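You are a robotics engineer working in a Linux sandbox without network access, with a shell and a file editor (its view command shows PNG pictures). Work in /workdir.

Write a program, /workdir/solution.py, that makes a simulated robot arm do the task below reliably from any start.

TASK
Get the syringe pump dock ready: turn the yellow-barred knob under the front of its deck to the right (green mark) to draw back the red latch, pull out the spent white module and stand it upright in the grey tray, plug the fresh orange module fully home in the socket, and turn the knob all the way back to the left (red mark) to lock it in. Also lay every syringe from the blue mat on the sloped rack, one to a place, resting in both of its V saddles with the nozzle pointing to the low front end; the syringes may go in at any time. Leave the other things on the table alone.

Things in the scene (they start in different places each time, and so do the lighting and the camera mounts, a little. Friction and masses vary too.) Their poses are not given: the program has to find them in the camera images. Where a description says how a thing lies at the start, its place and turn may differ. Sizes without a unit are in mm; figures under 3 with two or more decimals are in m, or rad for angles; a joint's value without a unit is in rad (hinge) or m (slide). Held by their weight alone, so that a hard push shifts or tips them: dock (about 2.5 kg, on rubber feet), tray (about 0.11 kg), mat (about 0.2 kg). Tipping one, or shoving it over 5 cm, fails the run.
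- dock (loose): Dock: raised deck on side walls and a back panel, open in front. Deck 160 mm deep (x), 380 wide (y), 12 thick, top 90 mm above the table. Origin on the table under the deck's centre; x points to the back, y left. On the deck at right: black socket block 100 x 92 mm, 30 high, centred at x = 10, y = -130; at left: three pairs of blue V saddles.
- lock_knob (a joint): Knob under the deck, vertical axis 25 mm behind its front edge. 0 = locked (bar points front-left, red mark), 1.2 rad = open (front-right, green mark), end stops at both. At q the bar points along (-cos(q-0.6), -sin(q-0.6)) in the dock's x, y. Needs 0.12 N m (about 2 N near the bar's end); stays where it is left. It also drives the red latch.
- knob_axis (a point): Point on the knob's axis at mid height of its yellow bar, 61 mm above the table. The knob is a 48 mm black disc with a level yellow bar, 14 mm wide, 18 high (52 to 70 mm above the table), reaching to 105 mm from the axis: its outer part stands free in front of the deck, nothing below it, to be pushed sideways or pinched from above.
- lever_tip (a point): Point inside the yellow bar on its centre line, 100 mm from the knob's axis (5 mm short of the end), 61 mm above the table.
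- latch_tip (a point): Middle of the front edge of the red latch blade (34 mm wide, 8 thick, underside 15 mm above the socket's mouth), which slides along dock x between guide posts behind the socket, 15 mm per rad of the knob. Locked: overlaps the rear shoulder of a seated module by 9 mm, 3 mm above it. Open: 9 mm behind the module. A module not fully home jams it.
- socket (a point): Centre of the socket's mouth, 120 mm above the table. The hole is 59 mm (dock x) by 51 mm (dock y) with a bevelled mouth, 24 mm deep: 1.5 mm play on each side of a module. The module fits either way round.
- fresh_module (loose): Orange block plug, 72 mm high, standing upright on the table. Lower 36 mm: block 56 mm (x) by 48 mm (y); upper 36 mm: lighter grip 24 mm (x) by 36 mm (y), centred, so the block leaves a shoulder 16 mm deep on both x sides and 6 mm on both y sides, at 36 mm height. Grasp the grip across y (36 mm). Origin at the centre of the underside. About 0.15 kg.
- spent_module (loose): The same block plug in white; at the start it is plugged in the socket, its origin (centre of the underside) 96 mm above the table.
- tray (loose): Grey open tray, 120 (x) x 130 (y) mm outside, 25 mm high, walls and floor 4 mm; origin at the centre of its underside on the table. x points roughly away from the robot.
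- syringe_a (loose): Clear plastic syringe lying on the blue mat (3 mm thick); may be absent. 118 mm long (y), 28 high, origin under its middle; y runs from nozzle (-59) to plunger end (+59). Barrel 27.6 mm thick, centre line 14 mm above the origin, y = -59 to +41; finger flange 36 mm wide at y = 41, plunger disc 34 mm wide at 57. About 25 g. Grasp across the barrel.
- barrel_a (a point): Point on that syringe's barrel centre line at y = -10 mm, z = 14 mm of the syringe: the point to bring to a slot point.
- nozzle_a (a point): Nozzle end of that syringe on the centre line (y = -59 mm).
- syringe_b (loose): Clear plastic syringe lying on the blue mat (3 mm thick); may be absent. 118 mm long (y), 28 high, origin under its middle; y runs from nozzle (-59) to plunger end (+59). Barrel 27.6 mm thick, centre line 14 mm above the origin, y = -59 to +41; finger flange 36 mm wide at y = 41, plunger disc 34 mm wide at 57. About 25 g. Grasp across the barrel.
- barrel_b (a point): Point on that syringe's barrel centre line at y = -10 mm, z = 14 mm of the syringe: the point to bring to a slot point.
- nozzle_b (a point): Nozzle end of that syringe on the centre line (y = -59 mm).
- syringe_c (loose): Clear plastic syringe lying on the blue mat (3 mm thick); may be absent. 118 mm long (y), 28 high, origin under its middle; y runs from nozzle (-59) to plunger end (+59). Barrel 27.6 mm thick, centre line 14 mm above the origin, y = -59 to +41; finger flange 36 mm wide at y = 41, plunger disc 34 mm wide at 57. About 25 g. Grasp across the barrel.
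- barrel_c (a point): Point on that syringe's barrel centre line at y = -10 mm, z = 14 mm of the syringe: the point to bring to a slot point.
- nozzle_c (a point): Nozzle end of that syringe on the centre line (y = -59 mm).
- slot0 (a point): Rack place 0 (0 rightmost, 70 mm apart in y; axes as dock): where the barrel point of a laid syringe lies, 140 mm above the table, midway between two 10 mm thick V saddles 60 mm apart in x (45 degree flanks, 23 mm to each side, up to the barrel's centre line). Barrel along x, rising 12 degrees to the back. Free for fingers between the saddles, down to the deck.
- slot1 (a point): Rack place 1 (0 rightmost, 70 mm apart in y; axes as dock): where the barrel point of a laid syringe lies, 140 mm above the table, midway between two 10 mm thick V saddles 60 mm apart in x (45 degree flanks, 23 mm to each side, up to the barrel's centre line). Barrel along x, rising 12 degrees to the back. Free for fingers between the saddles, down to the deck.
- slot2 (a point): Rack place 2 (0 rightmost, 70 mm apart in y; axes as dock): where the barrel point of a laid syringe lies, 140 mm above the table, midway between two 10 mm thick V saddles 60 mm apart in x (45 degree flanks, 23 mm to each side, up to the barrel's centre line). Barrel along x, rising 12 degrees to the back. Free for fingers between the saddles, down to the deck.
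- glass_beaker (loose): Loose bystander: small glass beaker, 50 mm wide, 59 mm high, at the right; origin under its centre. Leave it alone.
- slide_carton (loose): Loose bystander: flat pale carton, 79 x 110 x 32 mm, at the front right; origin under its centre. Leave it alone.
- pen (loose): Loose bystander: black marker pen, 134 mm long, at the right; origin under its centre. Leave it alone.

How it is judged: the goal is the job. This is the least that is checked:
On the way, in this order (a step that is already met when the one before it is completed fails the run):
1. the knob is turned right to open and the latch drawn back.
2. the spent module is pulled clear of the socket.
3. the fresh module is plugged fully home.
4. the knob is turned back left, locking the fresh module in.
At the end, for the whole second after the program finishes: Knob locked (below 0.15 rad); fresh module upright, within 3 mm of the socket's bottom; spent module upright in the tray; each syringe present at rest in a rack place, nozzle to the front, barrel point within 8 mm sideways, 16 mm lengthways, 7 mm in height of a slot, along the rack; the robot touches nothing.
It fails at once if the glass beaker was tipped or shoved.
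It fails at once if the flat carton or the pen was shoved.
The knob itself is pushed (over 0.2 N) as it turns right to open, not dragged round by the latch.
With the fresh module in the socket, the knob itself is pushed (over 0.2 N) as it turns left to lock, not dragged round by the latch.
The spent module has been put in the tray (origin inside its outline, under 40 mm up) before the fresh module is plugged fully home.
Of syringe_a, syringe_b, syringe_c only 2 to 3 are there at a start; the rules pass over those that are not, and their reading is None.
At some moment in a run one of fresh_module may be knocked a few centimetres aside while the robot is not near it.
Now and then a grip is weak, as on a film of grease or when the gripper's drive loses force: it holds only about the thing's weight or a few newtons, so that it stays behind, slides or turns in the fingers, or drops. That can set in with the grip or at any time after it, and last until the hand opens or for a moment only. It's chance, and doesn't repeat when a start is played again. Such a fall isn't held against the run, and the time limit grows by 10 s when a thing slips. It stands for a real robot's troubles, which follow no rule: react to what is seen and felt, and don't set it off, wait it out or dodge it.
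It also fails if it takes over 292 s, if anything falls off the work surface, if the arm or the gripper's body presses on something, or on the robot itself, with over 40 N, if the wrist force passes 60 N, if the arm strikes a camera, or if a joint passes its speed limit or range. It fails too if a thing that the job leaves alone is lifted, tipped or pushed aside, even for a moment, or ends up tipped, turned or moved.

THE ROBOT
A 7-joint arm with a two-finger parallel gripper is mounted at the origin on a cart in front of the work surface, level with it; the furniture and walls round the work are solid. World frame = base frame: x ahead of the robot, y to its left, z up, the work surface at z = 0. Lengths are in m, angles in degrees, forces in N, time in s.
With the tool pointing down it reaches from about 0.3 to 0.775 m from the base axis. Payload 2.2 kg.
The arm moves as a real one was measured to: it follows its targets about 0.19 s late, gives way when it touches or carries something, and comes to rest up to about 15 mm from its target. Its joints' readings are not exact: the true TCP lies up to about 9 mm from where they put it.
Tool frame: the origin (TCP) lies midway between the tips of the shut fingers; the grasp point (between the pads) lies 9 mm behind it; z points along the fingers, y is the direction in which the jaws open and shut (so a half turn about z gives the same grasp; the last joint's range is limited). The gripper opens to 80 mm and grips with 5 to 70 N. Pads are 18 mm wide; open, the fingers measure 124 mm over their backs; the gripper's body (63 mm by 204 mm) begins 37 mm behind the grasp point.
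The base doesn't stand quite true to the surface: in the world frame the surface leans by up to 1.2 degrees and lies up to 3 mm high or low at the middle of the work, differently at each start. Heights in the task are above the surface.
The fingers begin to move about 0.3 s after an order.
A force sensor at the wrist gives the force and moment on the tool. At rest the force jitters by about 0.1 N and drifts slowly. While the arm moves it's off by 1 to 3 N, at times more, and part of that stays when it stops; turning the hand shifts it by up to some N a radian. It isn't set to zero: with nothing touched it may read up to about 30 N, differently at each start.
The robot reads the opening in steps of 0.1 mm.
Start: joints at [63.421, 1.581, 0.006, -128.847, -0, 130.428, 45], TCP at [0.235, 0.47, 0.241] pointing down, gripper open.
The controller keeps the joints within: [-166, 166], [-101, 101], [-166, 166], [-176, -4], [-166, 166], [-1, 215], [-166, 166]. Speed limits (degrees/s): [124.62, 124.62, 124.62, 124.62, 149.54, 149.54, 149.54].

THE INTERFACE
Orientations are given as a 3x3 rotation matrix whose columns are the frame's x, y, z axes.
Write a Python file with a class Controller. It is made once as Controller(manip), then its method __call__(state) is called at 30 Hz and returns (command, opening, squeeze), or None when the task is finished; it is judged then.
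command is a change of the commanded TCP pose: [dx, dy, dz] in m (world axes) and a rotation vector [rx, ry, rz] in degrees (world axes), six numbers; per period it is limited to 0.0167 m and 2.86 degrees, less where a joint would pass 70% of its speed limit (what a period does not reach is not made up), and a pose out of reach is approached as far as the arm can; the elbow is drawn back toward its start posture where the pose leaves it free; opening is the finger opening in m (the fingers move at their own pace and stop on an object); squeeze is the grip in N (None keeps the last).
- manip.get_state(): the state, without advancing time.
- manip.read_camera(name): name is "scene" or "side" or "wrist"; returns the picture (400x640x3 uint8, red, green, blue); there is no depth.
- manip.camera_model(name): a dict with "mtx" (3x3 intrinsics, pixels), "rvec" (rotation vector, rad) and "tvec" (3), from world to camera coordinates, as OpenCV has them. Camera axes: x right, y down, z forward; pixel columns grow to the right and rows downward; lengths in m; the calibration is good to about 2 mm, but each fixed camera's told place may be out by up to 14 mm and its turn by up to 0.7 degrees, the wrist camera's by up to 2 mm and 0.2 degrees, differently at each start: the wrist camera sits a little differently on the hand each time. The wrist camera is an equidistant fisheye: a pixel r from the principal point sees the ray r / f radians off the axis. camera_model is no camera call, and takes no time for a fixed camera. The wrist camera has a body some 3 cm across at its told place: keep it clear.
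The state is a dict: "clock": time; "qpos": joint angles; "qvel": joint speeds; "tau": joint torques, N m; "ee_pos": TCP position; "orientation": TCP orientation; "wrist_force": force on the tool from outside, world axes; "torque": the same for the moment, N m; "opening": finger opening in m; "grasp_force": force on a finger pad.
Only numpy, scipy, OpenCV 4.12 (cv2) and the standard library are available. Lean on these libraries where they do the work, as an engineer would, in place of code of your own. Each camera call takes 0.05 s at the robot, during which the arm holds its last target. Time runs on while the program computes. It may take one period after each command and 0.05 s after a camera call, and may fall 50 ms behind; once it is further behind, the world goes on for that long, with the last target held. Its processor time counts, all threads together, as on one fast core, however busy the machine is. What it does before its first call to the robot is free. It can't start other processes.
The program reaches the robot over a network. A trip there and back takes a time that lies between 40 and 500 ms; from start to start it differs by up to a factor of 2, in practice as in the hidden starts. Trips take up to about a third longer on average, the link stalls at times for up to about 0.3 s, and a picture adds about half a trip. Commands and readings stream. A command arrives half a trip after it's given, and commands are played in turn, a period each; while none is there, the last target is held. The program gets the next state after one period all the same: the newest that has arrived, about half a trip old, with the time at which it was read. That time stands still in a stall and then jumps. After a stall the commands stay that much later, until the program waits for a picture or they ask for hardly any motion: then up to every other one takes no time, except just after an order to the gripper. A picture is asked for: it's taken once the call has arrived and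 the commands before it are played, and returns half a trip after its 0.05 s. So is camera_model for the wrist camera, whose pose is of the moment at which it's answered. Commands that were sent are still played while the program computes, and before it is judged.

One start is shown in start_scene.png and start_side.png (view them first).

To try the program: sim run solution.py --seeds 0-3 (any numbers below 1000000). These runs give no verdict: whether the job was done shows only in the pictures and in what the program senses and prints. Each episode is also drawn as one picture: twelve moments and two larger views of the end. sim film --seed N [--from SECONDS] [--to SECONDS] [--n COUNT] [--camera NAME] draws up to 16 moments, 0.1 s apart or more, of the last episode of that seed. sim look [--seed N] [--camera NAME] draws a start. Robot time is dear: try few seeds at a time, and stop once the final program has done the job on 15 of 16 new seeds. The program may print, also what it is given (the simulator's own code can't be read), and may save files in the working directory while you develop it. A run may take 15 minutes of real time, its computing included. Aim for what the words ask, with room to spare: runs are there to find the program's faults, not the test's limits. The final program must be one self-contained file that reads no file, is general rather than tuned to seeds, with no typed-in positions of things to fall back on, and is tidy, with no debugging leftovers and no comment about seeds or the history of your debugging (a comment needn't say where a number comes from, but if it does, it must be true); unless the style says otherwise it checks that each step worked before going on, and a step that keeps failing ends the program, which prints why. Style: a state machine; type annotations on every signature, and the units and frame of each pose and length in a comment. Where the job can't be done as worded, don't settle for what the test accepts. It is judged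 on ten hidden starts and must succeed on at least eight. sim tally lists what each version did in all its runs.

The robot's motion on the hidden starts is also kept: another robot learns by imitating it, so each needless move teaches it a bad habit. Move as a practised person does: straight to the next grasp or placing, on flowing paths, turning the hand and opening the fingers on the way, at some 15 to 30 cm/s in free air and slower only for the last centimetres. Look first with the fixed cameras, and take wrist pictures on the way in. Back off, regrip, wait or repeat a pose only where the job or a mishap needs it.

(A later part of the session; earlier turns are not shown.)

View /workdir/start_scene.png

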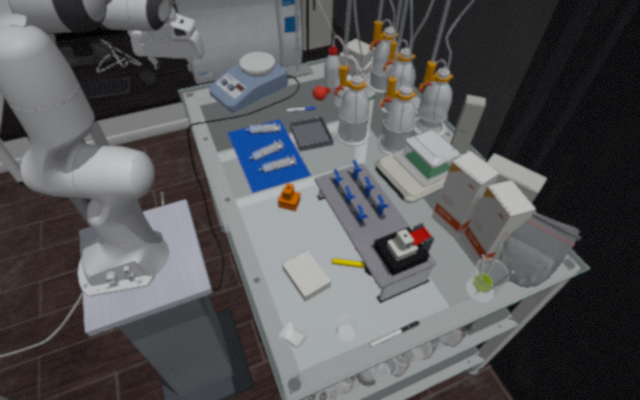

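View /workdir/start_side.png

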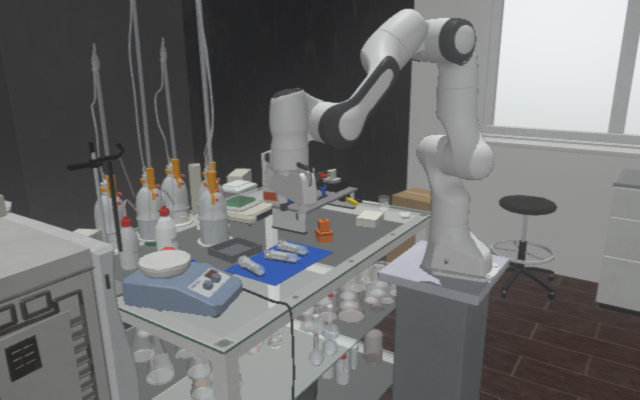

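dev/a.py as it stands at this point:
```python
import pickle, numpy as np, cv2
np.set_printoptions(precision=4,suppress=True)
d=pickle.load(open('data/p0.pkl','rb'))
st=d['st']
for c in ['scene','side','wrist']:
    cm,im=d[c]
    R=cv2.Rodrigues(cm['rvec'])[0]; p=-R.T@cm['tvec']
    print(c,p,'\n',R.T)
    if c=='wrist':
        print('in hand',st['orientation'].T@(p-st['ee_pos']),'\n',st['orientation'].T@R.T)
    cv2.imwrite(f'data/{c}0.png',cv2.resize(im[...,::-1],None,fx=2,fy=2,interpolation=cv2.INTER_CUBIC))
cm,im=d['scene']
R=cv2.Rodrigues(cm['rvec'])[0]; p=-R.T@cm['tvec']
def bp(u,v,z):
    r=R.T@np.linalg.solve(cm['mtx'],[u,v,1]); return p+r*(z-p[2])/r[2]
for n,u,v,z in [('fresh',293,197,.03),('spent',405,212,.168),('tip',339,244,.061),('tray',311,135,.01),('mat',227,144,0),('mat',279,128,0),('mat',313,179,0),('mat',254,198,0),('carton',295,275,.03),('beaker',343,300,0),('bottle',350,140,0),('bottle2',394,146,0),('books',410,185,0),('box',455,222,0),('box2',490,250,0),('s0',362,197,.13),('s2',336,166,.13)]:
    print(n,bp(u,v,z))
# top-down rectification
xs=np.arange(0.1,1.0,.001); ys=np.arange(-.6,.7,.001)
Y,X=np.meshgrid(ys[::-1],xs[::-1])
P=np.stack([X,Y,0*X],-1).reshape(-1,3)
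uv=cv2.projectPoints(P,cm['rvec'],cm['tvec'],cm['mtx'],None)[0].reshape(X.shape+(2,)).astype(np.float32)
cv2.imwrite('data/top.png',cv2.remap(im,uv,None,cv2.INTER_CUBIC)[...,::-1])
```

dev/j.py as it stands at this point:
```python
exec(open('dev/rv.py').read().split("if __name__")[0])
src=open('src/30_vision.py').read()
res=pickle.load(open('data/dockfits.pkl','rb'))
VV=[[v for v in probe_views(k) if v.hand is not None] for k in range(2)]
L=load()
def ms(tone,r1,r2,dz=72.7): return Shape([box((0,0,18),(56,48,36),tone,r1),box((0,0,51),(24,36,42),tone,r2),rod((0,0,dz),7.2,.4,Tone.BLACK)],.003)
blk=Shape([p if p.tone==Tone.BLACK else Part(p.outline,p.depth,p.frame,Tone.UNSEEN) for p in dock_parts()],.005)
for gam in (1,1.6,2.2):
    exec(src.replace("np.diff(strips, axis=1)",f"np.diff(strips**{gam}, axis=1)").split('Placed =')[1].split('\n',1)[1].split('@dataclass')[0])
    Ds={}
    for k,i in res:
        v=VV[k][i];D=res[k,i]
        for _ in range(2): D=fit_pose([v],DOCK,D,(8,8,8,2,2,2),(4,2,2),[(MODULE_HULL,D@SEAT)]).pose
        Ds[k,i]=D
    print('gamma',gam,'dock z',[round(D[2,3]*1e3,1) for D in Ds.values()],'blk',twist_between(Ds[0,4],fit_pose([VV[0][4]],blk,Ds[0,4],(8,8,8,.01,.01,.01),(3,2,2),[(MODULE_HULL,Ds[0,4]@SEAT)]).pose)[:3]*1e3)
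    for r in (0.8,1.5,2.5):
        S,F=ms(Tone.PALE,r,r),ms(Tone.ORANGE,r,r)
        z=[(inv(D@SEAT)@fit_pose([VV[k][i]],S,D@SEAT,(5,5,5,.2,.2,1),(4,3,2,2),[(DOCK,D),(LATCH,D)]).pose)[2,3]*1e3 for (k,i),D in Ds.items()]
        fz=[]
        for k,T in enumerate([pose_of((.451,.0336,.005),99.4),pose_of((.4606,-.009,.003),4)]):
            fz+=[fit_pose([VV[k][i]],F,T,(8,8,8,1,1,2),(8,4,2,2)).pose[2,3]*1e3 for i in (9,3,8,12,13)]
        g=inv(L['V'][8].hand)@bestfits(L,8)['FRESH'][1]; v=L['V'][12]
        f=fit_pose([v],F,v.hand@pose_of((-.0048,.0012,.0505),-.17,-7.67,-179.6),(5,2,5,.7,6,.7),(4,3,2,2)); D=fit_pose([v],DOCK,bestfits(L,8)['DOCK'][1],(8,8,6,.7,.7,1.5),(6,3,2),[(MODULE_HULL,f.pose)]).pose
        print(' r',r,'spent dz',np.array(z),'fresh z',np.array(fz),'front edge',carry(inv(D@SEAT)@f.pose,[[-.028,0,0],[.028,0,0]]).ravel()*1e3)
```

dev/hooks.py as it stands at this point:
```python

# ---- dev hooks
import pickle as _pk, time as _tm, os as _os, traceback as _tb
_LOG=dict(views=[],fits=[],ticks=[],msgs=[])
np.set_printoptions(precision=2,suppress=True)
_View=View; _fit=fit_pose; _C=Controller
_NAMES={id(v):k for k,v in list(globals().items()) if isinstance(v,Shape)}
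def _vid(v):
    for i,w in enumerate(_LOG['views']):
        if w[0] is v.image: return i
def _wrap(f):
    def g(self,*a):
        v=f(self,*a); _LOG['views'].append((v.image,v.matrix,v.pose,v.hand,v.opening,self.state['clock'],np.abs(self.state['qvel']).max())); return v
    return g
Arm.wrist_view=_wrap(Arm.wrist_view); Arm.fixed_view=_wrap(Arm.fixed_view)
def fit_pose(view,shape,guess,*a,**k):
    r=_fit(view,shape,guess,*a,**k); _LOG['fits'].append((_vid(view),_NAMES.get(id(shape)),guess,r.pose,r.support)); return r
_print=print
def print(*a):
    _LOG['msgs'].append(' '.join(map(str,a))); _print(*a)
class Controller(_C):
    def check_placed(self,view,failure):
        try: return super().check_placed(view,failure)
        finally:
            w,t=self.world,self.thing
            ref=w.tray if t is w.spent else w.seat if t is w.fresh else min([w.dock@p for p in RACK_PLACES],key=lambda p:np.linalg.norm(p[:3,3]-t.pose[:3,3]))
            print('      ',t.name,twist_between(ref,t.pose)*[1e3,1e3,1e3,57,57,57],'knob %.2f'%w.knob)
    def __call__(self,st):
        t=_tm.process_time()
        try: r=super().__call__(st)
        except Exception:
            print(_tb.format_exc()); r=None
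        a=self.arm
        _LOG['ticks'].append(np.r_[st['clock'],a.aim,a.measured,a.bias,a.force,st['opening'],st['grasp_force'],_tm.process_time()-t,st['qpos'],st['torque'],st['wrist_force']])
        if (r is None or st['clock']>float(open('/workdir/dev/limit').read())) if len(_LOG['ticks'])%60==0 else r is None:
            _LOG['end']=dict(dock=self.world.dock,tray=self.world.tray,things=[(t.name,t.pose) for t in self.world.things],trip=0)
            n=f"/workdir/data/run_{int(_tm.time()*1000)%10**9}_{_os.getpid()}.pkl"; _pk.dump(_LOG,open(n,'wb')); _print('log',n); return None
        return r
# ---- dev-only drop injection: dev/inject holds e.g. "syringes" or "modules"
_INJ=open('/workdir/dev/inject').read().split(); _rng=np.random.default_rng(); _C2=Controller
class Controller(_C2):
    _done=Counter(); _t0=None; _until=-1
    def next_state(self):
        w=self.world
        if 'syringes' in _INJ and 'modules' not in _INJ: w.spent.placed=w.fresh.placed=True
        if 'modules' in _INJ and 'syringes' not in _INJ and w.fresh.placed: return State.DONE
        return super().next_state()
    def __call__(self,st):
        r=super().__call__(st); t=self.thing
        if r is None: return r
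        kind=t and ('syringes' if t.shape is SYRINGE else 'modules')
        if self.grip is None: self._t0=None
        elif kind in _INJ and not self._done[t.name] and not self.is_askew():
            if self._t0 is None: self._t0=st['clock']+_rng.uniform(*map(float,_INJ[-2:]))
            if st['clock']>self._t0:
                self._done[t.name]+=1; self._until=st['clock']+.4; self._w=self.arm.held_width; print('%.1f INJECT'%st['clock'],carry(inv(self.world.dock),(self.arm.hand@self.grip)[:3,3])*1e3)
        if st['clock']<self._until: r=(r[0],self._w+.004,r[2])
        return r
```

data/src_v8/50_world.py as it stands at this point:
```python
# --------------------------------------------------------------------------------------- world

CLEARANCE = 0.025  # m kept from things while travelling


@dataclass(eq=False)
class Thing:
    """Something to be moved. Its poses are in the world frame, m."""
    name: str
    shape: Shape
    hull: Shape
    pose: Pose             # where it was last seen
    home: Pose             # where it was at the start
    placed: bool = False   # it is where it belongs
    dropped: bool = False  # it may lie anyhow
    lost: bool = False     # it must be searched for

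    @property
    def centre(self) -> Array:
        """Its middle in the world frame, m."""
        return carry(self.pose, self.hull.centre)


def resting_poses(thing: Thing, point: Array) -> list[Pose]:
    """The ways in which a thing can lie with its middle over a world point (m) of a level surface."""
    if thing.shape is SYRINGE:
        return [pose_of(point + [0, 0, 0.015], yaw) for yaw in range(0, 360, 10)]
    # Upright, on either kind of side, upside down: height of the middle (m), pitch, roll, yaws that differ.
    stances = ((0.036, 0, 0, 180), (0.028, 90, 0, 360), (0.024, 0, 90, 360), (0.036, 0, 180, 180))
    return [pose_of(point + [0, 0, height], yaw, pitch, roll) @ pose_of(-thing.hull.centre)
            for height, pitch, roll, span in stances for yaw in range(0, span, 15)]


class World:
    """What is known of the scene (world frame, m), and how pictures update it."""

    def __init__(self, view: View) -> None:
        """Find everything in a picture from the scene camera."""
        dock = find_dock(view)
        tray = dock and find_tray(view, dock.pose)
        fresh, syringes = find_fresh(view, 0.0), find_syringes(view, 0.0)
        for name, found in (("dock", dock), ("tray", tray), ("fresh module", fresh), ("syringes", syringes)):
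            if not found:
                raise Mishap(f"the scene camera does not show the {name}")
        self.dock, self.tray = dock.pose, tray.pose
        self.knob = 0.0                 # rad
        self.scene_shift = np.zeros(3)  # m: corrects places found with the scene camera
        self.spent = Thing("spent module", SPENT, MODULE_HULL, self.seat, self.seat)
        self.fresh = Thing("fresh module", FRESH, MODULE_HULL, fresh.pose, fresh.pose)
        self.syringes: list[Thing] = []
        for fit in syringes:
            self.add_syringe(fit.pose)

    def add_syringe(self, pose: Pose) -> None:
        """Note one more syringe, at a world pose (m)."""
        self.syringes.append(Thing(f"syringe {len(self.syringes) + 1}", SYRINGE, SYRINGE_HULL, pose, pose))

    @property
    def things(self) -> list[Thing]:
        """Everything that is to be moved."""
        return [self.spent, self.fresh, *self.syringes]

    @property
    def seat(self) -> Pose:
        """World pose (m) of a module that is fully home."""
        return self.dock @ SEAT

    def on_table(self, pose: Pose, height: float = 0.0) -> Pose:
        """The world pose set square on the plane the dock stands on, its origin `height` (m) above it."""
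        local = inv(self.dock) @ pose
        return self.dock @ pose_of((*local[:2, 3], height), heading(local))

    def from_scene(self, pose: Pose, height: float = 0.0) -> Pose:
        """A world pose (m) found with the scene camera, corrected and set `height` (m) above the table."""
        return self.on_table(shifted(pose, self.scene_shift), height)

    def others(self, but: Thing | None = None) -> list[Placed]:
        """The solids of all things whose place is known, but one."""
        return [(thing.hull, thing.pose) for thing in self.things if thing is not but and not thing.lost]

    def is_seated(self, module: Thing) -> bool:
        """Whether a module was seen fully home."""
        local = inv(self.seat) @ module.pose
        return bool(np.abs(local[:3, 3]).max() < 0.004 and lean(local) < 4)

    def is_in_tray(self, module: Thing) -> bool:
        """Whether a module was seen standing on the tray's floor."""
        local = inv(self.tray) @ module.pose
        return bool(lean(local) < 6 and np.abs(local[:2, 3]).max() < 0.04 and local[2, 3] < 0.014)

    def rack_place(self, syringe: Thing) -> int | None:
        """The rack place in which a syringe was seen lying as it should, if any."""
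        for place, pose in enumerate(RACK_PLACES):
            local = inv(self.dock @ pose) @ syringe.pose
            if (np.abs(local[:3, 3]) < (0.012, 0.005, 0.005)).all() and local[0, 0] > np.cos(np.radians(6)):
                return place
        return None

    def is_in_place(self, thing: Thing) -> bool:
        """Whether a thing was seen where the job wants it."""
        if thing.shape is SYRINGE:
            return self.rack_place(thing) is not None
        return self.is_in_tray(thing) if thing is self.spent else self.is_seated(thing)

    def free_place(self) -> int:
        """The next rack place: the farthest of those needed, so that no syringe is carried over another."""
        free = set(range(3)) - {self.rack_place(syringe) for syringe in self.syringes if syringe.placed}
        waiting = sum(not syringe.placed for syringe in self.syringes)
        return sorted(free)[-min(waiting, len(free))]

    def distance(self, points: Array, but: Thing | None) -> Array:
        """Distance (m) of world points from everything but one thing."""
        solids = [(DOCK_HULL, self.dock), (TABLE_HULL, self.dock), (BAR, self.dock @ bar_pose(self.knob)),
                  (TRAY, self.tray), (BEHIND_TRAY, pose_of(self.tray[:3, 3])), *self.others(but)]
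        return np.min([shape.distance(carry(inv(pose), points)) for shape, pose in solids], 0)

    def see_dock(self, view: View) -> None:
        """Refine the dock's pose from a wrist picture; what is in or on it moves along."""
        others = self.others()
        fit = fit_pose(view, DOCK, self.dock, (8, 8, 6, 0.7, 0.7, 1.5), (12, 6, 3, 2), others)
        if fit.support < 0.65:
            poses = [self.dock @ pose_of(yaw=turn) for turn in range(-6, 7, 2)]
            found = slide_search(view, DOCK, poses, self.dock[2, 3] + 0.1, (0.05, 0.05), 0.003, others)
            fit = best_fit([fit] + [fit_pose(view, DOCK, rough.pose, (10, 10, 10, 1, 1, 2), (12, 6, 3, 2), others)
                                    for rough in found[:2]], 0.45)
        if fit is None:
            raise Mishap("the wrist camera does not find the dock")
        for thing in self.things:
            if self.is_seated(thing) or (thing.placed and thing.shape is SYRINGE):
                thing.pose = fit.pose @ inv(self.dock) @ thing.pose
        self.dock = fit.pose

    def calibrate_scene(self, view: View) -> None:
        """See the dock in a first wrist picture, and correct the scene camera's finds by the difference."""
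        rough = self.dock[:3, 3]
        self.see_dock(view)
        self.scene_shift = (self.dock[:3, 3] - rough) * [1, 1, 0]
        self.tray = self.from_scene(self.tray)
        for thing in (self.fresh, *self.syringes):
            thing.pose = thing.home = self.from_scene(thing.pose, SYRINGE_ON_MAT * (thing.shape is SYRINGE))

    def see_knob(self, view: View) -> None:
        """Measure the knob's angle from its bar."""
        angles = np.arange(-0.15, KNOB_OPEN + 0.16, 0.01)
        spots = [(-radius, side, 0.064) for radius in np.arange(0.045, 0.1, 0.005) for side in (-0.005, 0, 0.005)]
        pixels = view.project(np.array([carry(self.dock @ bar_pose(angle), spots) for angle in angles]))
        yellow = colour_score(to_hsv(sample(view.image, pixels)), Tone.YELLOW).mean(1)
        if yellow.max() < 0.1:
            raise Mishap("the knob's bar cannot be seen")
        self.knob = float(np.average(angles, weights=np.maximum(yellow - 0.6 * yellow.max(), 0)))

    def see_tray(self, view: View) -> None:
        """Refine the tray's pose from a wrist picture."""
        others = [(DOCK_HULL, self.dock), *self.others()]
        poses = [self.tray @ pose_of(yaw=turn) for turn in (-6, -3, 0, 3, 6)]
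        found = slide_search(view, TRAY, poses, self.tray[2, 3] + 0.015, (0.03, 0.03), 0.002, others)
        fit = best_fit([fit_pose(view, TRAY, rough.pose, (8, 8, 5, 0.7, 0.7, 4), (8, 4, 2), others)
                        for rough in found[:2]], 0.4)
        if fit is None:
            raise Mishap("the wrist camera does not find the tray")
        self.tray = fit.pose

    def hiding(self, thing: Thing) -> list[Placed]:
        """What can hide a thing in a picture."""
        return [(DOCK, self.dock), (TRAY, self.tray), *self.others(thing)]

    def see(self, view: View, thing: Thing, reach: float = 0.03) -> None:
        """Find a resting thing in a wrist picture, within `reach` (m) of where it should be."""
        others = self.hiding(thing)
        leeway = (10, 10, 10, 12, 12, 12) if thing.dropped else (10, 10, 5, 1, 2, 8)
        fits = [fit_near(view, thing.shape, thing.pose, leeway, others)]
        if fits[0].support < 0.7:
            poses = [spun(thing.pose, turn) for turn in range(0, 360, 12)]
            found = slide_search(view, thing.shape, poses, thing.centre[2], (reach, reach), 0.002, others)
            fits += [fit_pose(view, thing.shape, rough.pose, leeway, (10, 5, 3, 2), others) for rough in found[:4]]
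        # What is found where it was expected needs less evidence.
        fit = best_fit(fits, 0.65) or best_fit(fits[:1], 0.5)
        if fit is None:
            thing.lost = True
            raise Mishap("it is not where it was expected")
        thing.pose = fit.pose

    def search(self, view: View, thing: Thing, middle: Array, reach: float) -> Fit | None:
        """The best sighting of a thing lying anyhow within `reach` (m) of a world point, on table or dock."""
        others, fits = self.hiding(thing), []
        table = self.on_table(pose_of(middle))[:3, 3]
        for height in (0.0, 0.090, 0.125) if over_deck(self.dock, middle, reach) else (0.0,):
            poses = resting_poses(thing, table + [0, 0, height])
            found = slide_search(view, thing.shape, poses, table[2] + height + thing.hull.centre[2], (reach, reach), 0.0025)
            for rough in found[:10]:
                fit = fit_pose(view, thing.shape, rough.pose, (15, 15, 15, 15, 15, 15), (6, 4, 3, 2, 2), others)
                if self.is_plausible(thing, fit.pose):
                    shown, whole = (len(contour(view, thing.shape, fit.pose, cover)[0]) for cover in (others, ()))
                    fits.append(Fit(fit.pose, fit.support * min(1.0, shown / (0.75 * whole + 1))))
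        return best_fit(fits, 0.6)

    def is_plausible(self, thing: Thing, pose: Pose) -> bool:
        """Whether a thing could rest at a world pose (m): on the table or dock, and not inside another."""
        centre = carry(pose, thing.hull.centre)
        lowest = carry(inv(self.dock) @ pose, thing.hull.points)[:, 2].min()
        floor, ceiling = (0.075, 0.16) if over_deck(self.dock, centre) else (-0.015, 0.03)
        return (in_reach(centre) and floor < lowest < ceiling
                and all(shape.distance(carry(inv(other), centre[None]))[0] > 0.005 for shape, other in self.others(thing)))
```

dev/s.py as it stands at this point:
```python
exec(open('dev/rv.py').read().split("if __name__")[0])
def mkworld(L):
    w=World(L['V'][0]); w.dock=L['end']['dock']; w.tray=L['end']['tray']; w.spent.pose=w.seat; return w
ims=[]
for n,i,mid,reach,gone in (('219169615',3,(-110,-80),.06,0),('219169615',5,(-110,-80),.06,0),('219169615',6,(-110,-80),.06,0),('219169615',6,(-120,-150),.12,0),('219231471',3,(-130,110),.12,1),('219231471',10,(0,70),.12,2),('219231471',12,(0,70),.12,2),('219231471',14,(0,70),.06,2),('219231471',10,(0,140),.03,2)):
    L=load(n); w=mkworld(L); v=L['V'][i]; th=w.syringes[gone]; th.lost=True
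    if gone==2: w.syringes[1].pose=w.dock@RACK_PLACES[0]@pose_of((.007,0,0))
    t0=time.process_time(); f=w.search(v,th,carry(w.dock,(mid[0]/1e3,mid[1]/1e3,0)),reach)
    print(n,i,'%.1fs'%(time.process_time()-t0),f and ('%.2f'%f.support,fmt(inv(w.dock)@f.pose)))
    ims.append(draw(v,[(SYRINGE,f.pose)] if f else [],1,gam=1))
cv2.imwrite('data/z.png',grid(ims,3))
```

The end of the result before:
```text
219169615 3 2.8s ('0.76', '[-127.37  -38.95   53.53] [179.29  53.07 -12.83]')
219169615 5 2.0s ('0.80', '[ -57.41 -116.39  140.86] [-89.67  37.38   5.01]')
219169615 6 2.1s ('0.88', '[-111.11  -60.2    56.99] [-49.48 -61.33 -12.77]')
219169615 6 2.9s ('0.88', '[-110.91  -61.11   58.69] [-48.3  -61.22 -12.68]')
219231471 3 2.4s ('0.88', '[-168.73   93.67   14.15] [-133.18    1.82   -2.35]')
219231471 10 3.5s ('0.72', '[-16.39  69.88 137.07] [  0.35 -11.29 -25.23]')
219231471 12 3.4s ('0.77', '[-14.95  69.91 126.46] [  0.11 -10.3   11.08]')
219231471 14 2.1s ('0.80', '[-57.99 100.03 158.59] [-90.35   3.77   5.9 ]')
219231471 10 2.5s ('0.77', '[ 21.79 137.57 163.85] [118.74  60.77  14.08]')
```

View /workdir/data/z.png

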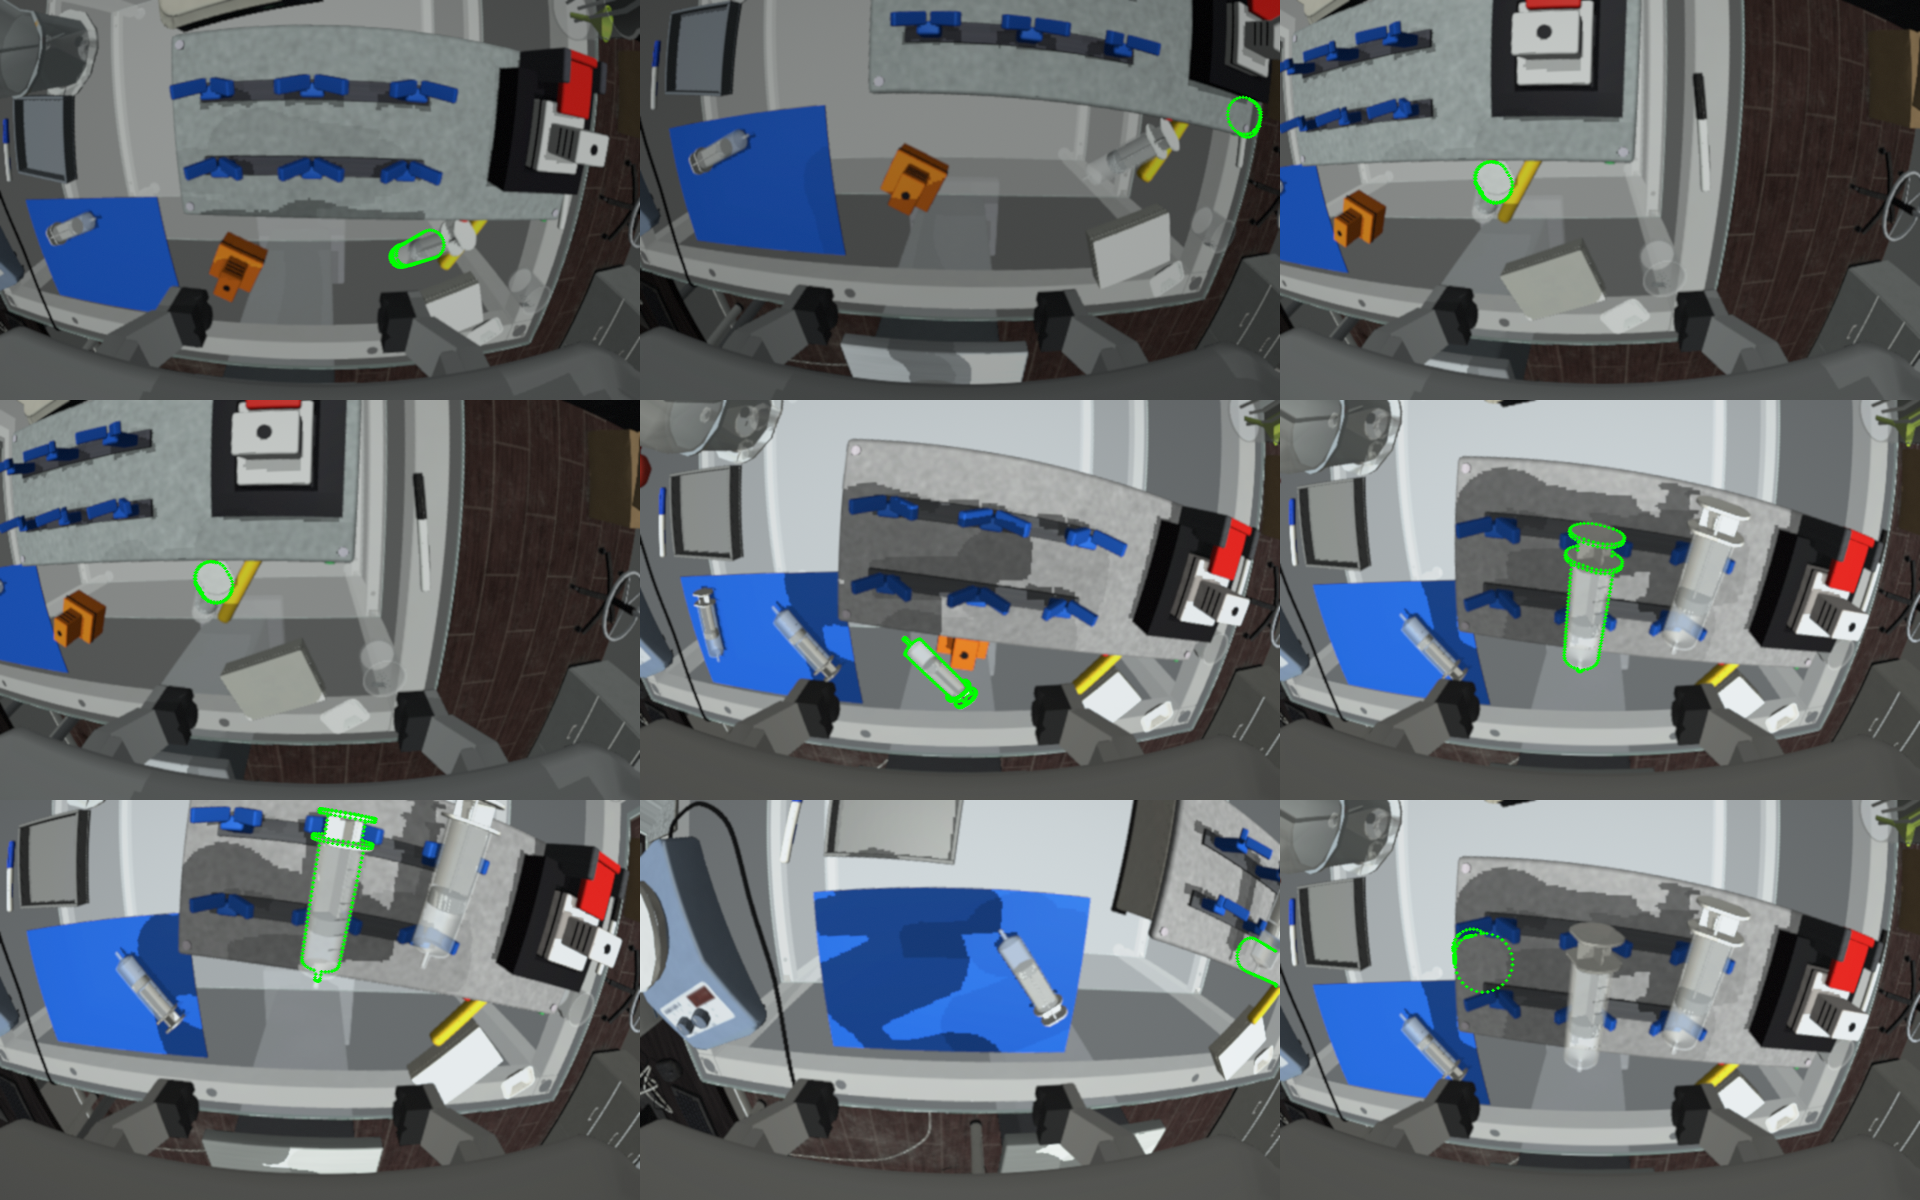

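```bash
cd /workdir && python3 - <<'E'
import re,glob
exec(open('dev/edit.py').read())
for f in glob.glob('src/*.py'):
    s=open(f).read(); s=re.sub(r'\b(fit_pose|fit_near|slide_search)\(view,',r'\1([view],',s); open(f,'w').write(s)
sub('src/30_vision.py',[
(("def fit_pose(","def blobs"),'''def fit_pose(views: Sequence[View], shape: Shape, guess: Pose, leeway: Sequence[float], reaches: Sequence[int],
             others: Sequence[Placed] = ()) -> Fit:
    """Refine a world pose (m) until the shape's outline lies on the pictures' edges, which are sought
    within each of `reaches` (pixels) in turn. `leeway` is how far the pose may be from the guess:
    mm along, then degrees about, the shape's own axes."""
    stiffness = 1 / np.r_[np.multiply(leeway[:3], MM), np.radians(leeway[3:])] ** 2
    pose, support = guess, 0.0
    for reach in reaches:
        outlines = [contour(view, shape, pose, others) for view in views]
        counts = [len(points) for points, _, _ in outlines]
        if min(counts) < 25:
            return Fit(guess, 0.0)
        matches = [match_edges(view, pose, outline, reach) for view, outline in zip(views, outlines)]
        jacobian, offsets, strength = map(np.concatenate, zip(*matches))
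        share = 1 / np.repeat(np.maximum(counts, 50), counts)  # of each point in its picture's evidence
        trust = np.clip(strength / 0.15, 0, 1) * 60 * share
        drift, twist = twist_between(guess, pose), np.zeros(6)
        for scale in np.geomspace(reach, max(reach / 5, 0.6), 6):
            weighted = jacobian.T * trust / (scale ** 2 + (offsets - jacobian @ twist) ** 2)
            twist = np.linalg.solve(weighted @ jacobian + np.diag(stiffness), weighted @ offsets - stiffness * drift)
        pose = twisted(pose, twist)
        tolerance = np.maximum(0.5 * MM * np.linalg.norm(jacobian[:, :3], axis=1), 1.1)  # pixels
        support = share @ ((np.abs(offsets - jacobian @ twist) < tolerance) & (strength > 0.04)) / len(views)
    return Fit(pose, support)


def fit_near(views: Sequence[View], shape: Shape, guess: Pose, leeway: Sequence[float],
             others: Sequence[Placed] = ()) -> Fit:
    """Like fit_pose, from a guess that is some mm out. A syringe's parallel rims are easily taken
    for each other, so it is also tried shifted along its barrel and, if it is free to, rolled."""
    fits = [fit_pose(views, shape, guess, leeway, (14, 8, 4, 2, 2), others)]
    if shape is SYRINGE:
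        starts = [guess @ pose_of((shift * MM, 0, 0)) for shift in (0, -2.5, 2.5)]
        starts += [fits[0].pose @ pose_of((shift * MM, 0, 0)) for shift in (-6, -3, 3, 6)]
        starts += [fits[0].pose @ pose_of(roll=roll) for roll in (-25, 25, -55, 55, 90) if leeway[3] > 5]
        for start in starts:
            if max(fit.support for fit in fits) < 0.8:
                fits.append(fit_pose(views, shape, start, leeway, (7, 4, 2, 2), others))
    return max(fits, key=lambda fit: fit.support)


def slide_scores(view: View, shape: Shape, poses: Sequence[Pose], level: float, slide: Array, cell: float,
                 others: Sequence[Placed]) -> Array:
    """How well each world pose's outline meets the picture's edges (0 to 1) when slid by up to `slide`
    pixels (world x, y) on a plan view at z = `level` (m) with pixels of `cell` (m)."""
    centre = poses[0][:2, 3]
    templates, scores = {}, np.zeros((len(poses), *2 * slide + 1), np.float32)
    for index, pose in enumerate(poses):
        points, outward, tones = contour(view, shape, pose, others)
        along = unit(np.cross(outward, carry(inv(pose), view.pose[:3, 3]) - points))
        flat, ahead, beside = (view.on_level(view.project(carry(pose, points + MM * step)), level)[:, :2]
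                               for step in (0, along, outward))
        normals = (ahead - flat)[:, ::-1] * [1, -1]
        normals *= np.sign((normals * (beside - flat)).sum(1))[:, None]
        octants = np.round(np.arctan2(normals[:, 1], normals[:, 0]) / (np.pi / 4)).astype(int) % 8
        if len(points) > 20 and np.abs(flat - centre).max() < 0.6:
            templates[index] = np.round((flat - centre) / cell).astype(int), octants, tones
    if not templates:
        return scores
    extent = np.max([np.abs(cells).max(0) for cells, _, _ in templates.values()], 0)
    xs, ys = (centre[i] + cell * np.arange(-extent[i] - slide[i], extent[i] + slide[i] + 1) for i in (0, 1))
    plan = np.stack([*np.meshgrid(xs, ys, indexing="ij"), np.full((len(xs), len(ys)), level)], -1)
    hsv = to_hsv(sample(cv2.GaussianBlur(view.image, (0, 0), 0.7), view.project(plan)))
    neighbours = [np.roll(hsv, (-dx, -dy), (0, 1))
                  for dx, dy in ((1, 0), (1, 1), (0, 1), (-1, 1), (-1, 0), (-1, -1), (0, -1), (1, -1))]
    maps = {}
    for tone in np.unique(np.concatenate([tones for _, _, tones in templates.values()])):
        raw = [edge_response(neighbours[k - 4], neighbours[k], Tone(tone)) for k in range(8)]
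        for k in range(8):
            directed = np.clip((raw[k] - np.maximum(raw[k - 2], raw[k - 6]) * 0.7) / 0.15, 0, 1)
            maps[tone, k] = cv2.blur(cv2.dilate(directed, np.ones((3, 3))), (3, 3))
    for index, (cells, octants, tones) in templates.items():
        for (row, column), octant, tone in zip(cells + extent, octants, tones):
            scores[index] += maps[tone, octant][row:row + scores.shape[1], column:column + scores.shape[2]]
        scores[index] /= len(cells)
    return scores


def slide_search(views: Sequence[View], shape: Shape, poses: Sequence[Pose], level: float, reach: Sequence[float],
                 cell: float, others: Sequence[Placed] = ()) -> list[Fit]:
    """Slide each world pose up to `reach` (m; world x, y) to where its outline best meets the edges
    of pictures from one height, in steps of `cell` (m) at z = `level` (m). Best first."""
    slide, eye, fits = np.ceil(np.divide(reach, cell)).astype(int), views[0].pose[2, 3], []
    for pose, score in zip(poses, np.mean([slide_scores(view, shape, poses, level, slide, cell, others) for view in views], 0)):
        best = np.unravel_index(score.argmax(), score.shape)
        step = cell * (eye - carry(pose, shape.centre)[2]) / (eye - level)
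        fits.append(Fit(shifted(pose, [*(best - slide) * step, 0]), float(score.max())))
    return sorted(fits, key=lambda fit: -fit.support)


''')])
sub('src/50_world.py',[(("    def search(self","    def is_plausible"),'''    def search(self, views: Sequence[View], thing: Thing, middle: Array, reach: float) -> Fit | None:
        """The best sighting of a thing lying anyhow within `reach` (m) of a world point, on table or dock."""
        others, fits = self.hiding(thing), []
        table = self.on_table(pose_of(middle))[:3, 3]
        floors = [(0.0, False), (0.0, True)]
        floors += [(0.090, False), (0.090, True), (0.125, False)] * over_deck(self.dock, middle, reach)
        for height, leaning in floors:
            poses = resting_poses(thing, table + [0, 0, height], leaning)
            found = slide_search(views, thing.shape, poses, table[2] + height + 0.03, (reach, reach), 0.0025)
            for rough in [fit.pose for fit in found if self.is_plausible(thing, fit.pose)][:6]:
                fits.append(fit_pose(views, thing.shape, rough, LOOSE_LEEWAY, (8, 5, 3, 2), others))
        fits = sorted(fits, key=lambda fit: -fit.support)[:4]
        fits += [fit_near(views, thing.shape, fit.pose, LOOSE_LEEWAY, others) for fit in fits]
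        return best_fit([fit for fit in fits if self.is_plausible(thing, fit.pose)], 0.45)

''')])
sub('dev/hooks.py',[("_vid(view),_NAMES","_vid(view[0]),_NAMES")])
E
cat > dev/s.py <<'E'
exec(open('dev/rv.py').read().split("if __name__")[0])
def mkworld(L):
    w=World(L['V'][0]); w.dock=L['end']['dock']; w.tray=L['end']['tray']; w.spent.pose=w.seat; return w
ims=[]
for n,ii,mid,reach,gone in (('219169615',(3,5),(-110,-80),.06,0),('219169615',(5,6),(-110,-80),.06,0),('219169615',(3,6),(-130,-50),.12,0),('219169615',(3,5),(-40,100),.12,0),('219231471',(10,12),(0,70),.12,2),('219231471',(10,12),(-180,70),.08,2)):
    L=load(n); w=mkworld(L); vs=[L['V'][i] for i in ii]; th=w.syringes[gone]; th.lost=True
    if gone==2: w.syringes[1].pose=w.dock@RACK_PLACES[0]@pose_of((.007,0,0))
    t0=time.process_time(); f=w.search(vs,th,carry(w.dock,(mid[0]/1e3,mid[1]/1e3,0)),reach)
    print(n,ii,'%.1fs'%(time.process_time()-t0),f and ('%.2f'%f.support,fmt(inv(w.dock)@f.pose)))
    ims+=[draw(v,[(SYRINGE,f.pose)] if f else [],1,gam=1) for v in vs]
cv2.imwrite('data/z.png',cv2.resize(grid(ims,4),None,fx=.8,fy=.8,interpolation=cv2.INTER_AREA))
E
OMP_NUM_THREADS=1 python3 dev/s.py
```

View /workdir/data/z.png

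```text
219169615 (3, 5) 4.8s ('0.75', '[-126.51  -48.84   50.65] [-33.3  -41.36 -33.06]')
219169615 (5, 6) 4.3s ('0.54', '[-130.48  -51.84   49.22] [-33.99 -40.94 -12.81]')
219169615 (3, 6) 5.1s ('0.68', '[-130.44  -50.94   45.57] [-34.94 -41.61  -6.14]')
219169615 (3, 5) 5.2s None
219231471 (10, 12) 5.2s ('0.71', '[-16.72  70.28 136.63] [  0.2  -10.94 -61.31]')
219231471 (10, 12) 2.7s ('0.48', '[-261.3   -21.94   29.83] [-108.25   25.95   18.53]')
```

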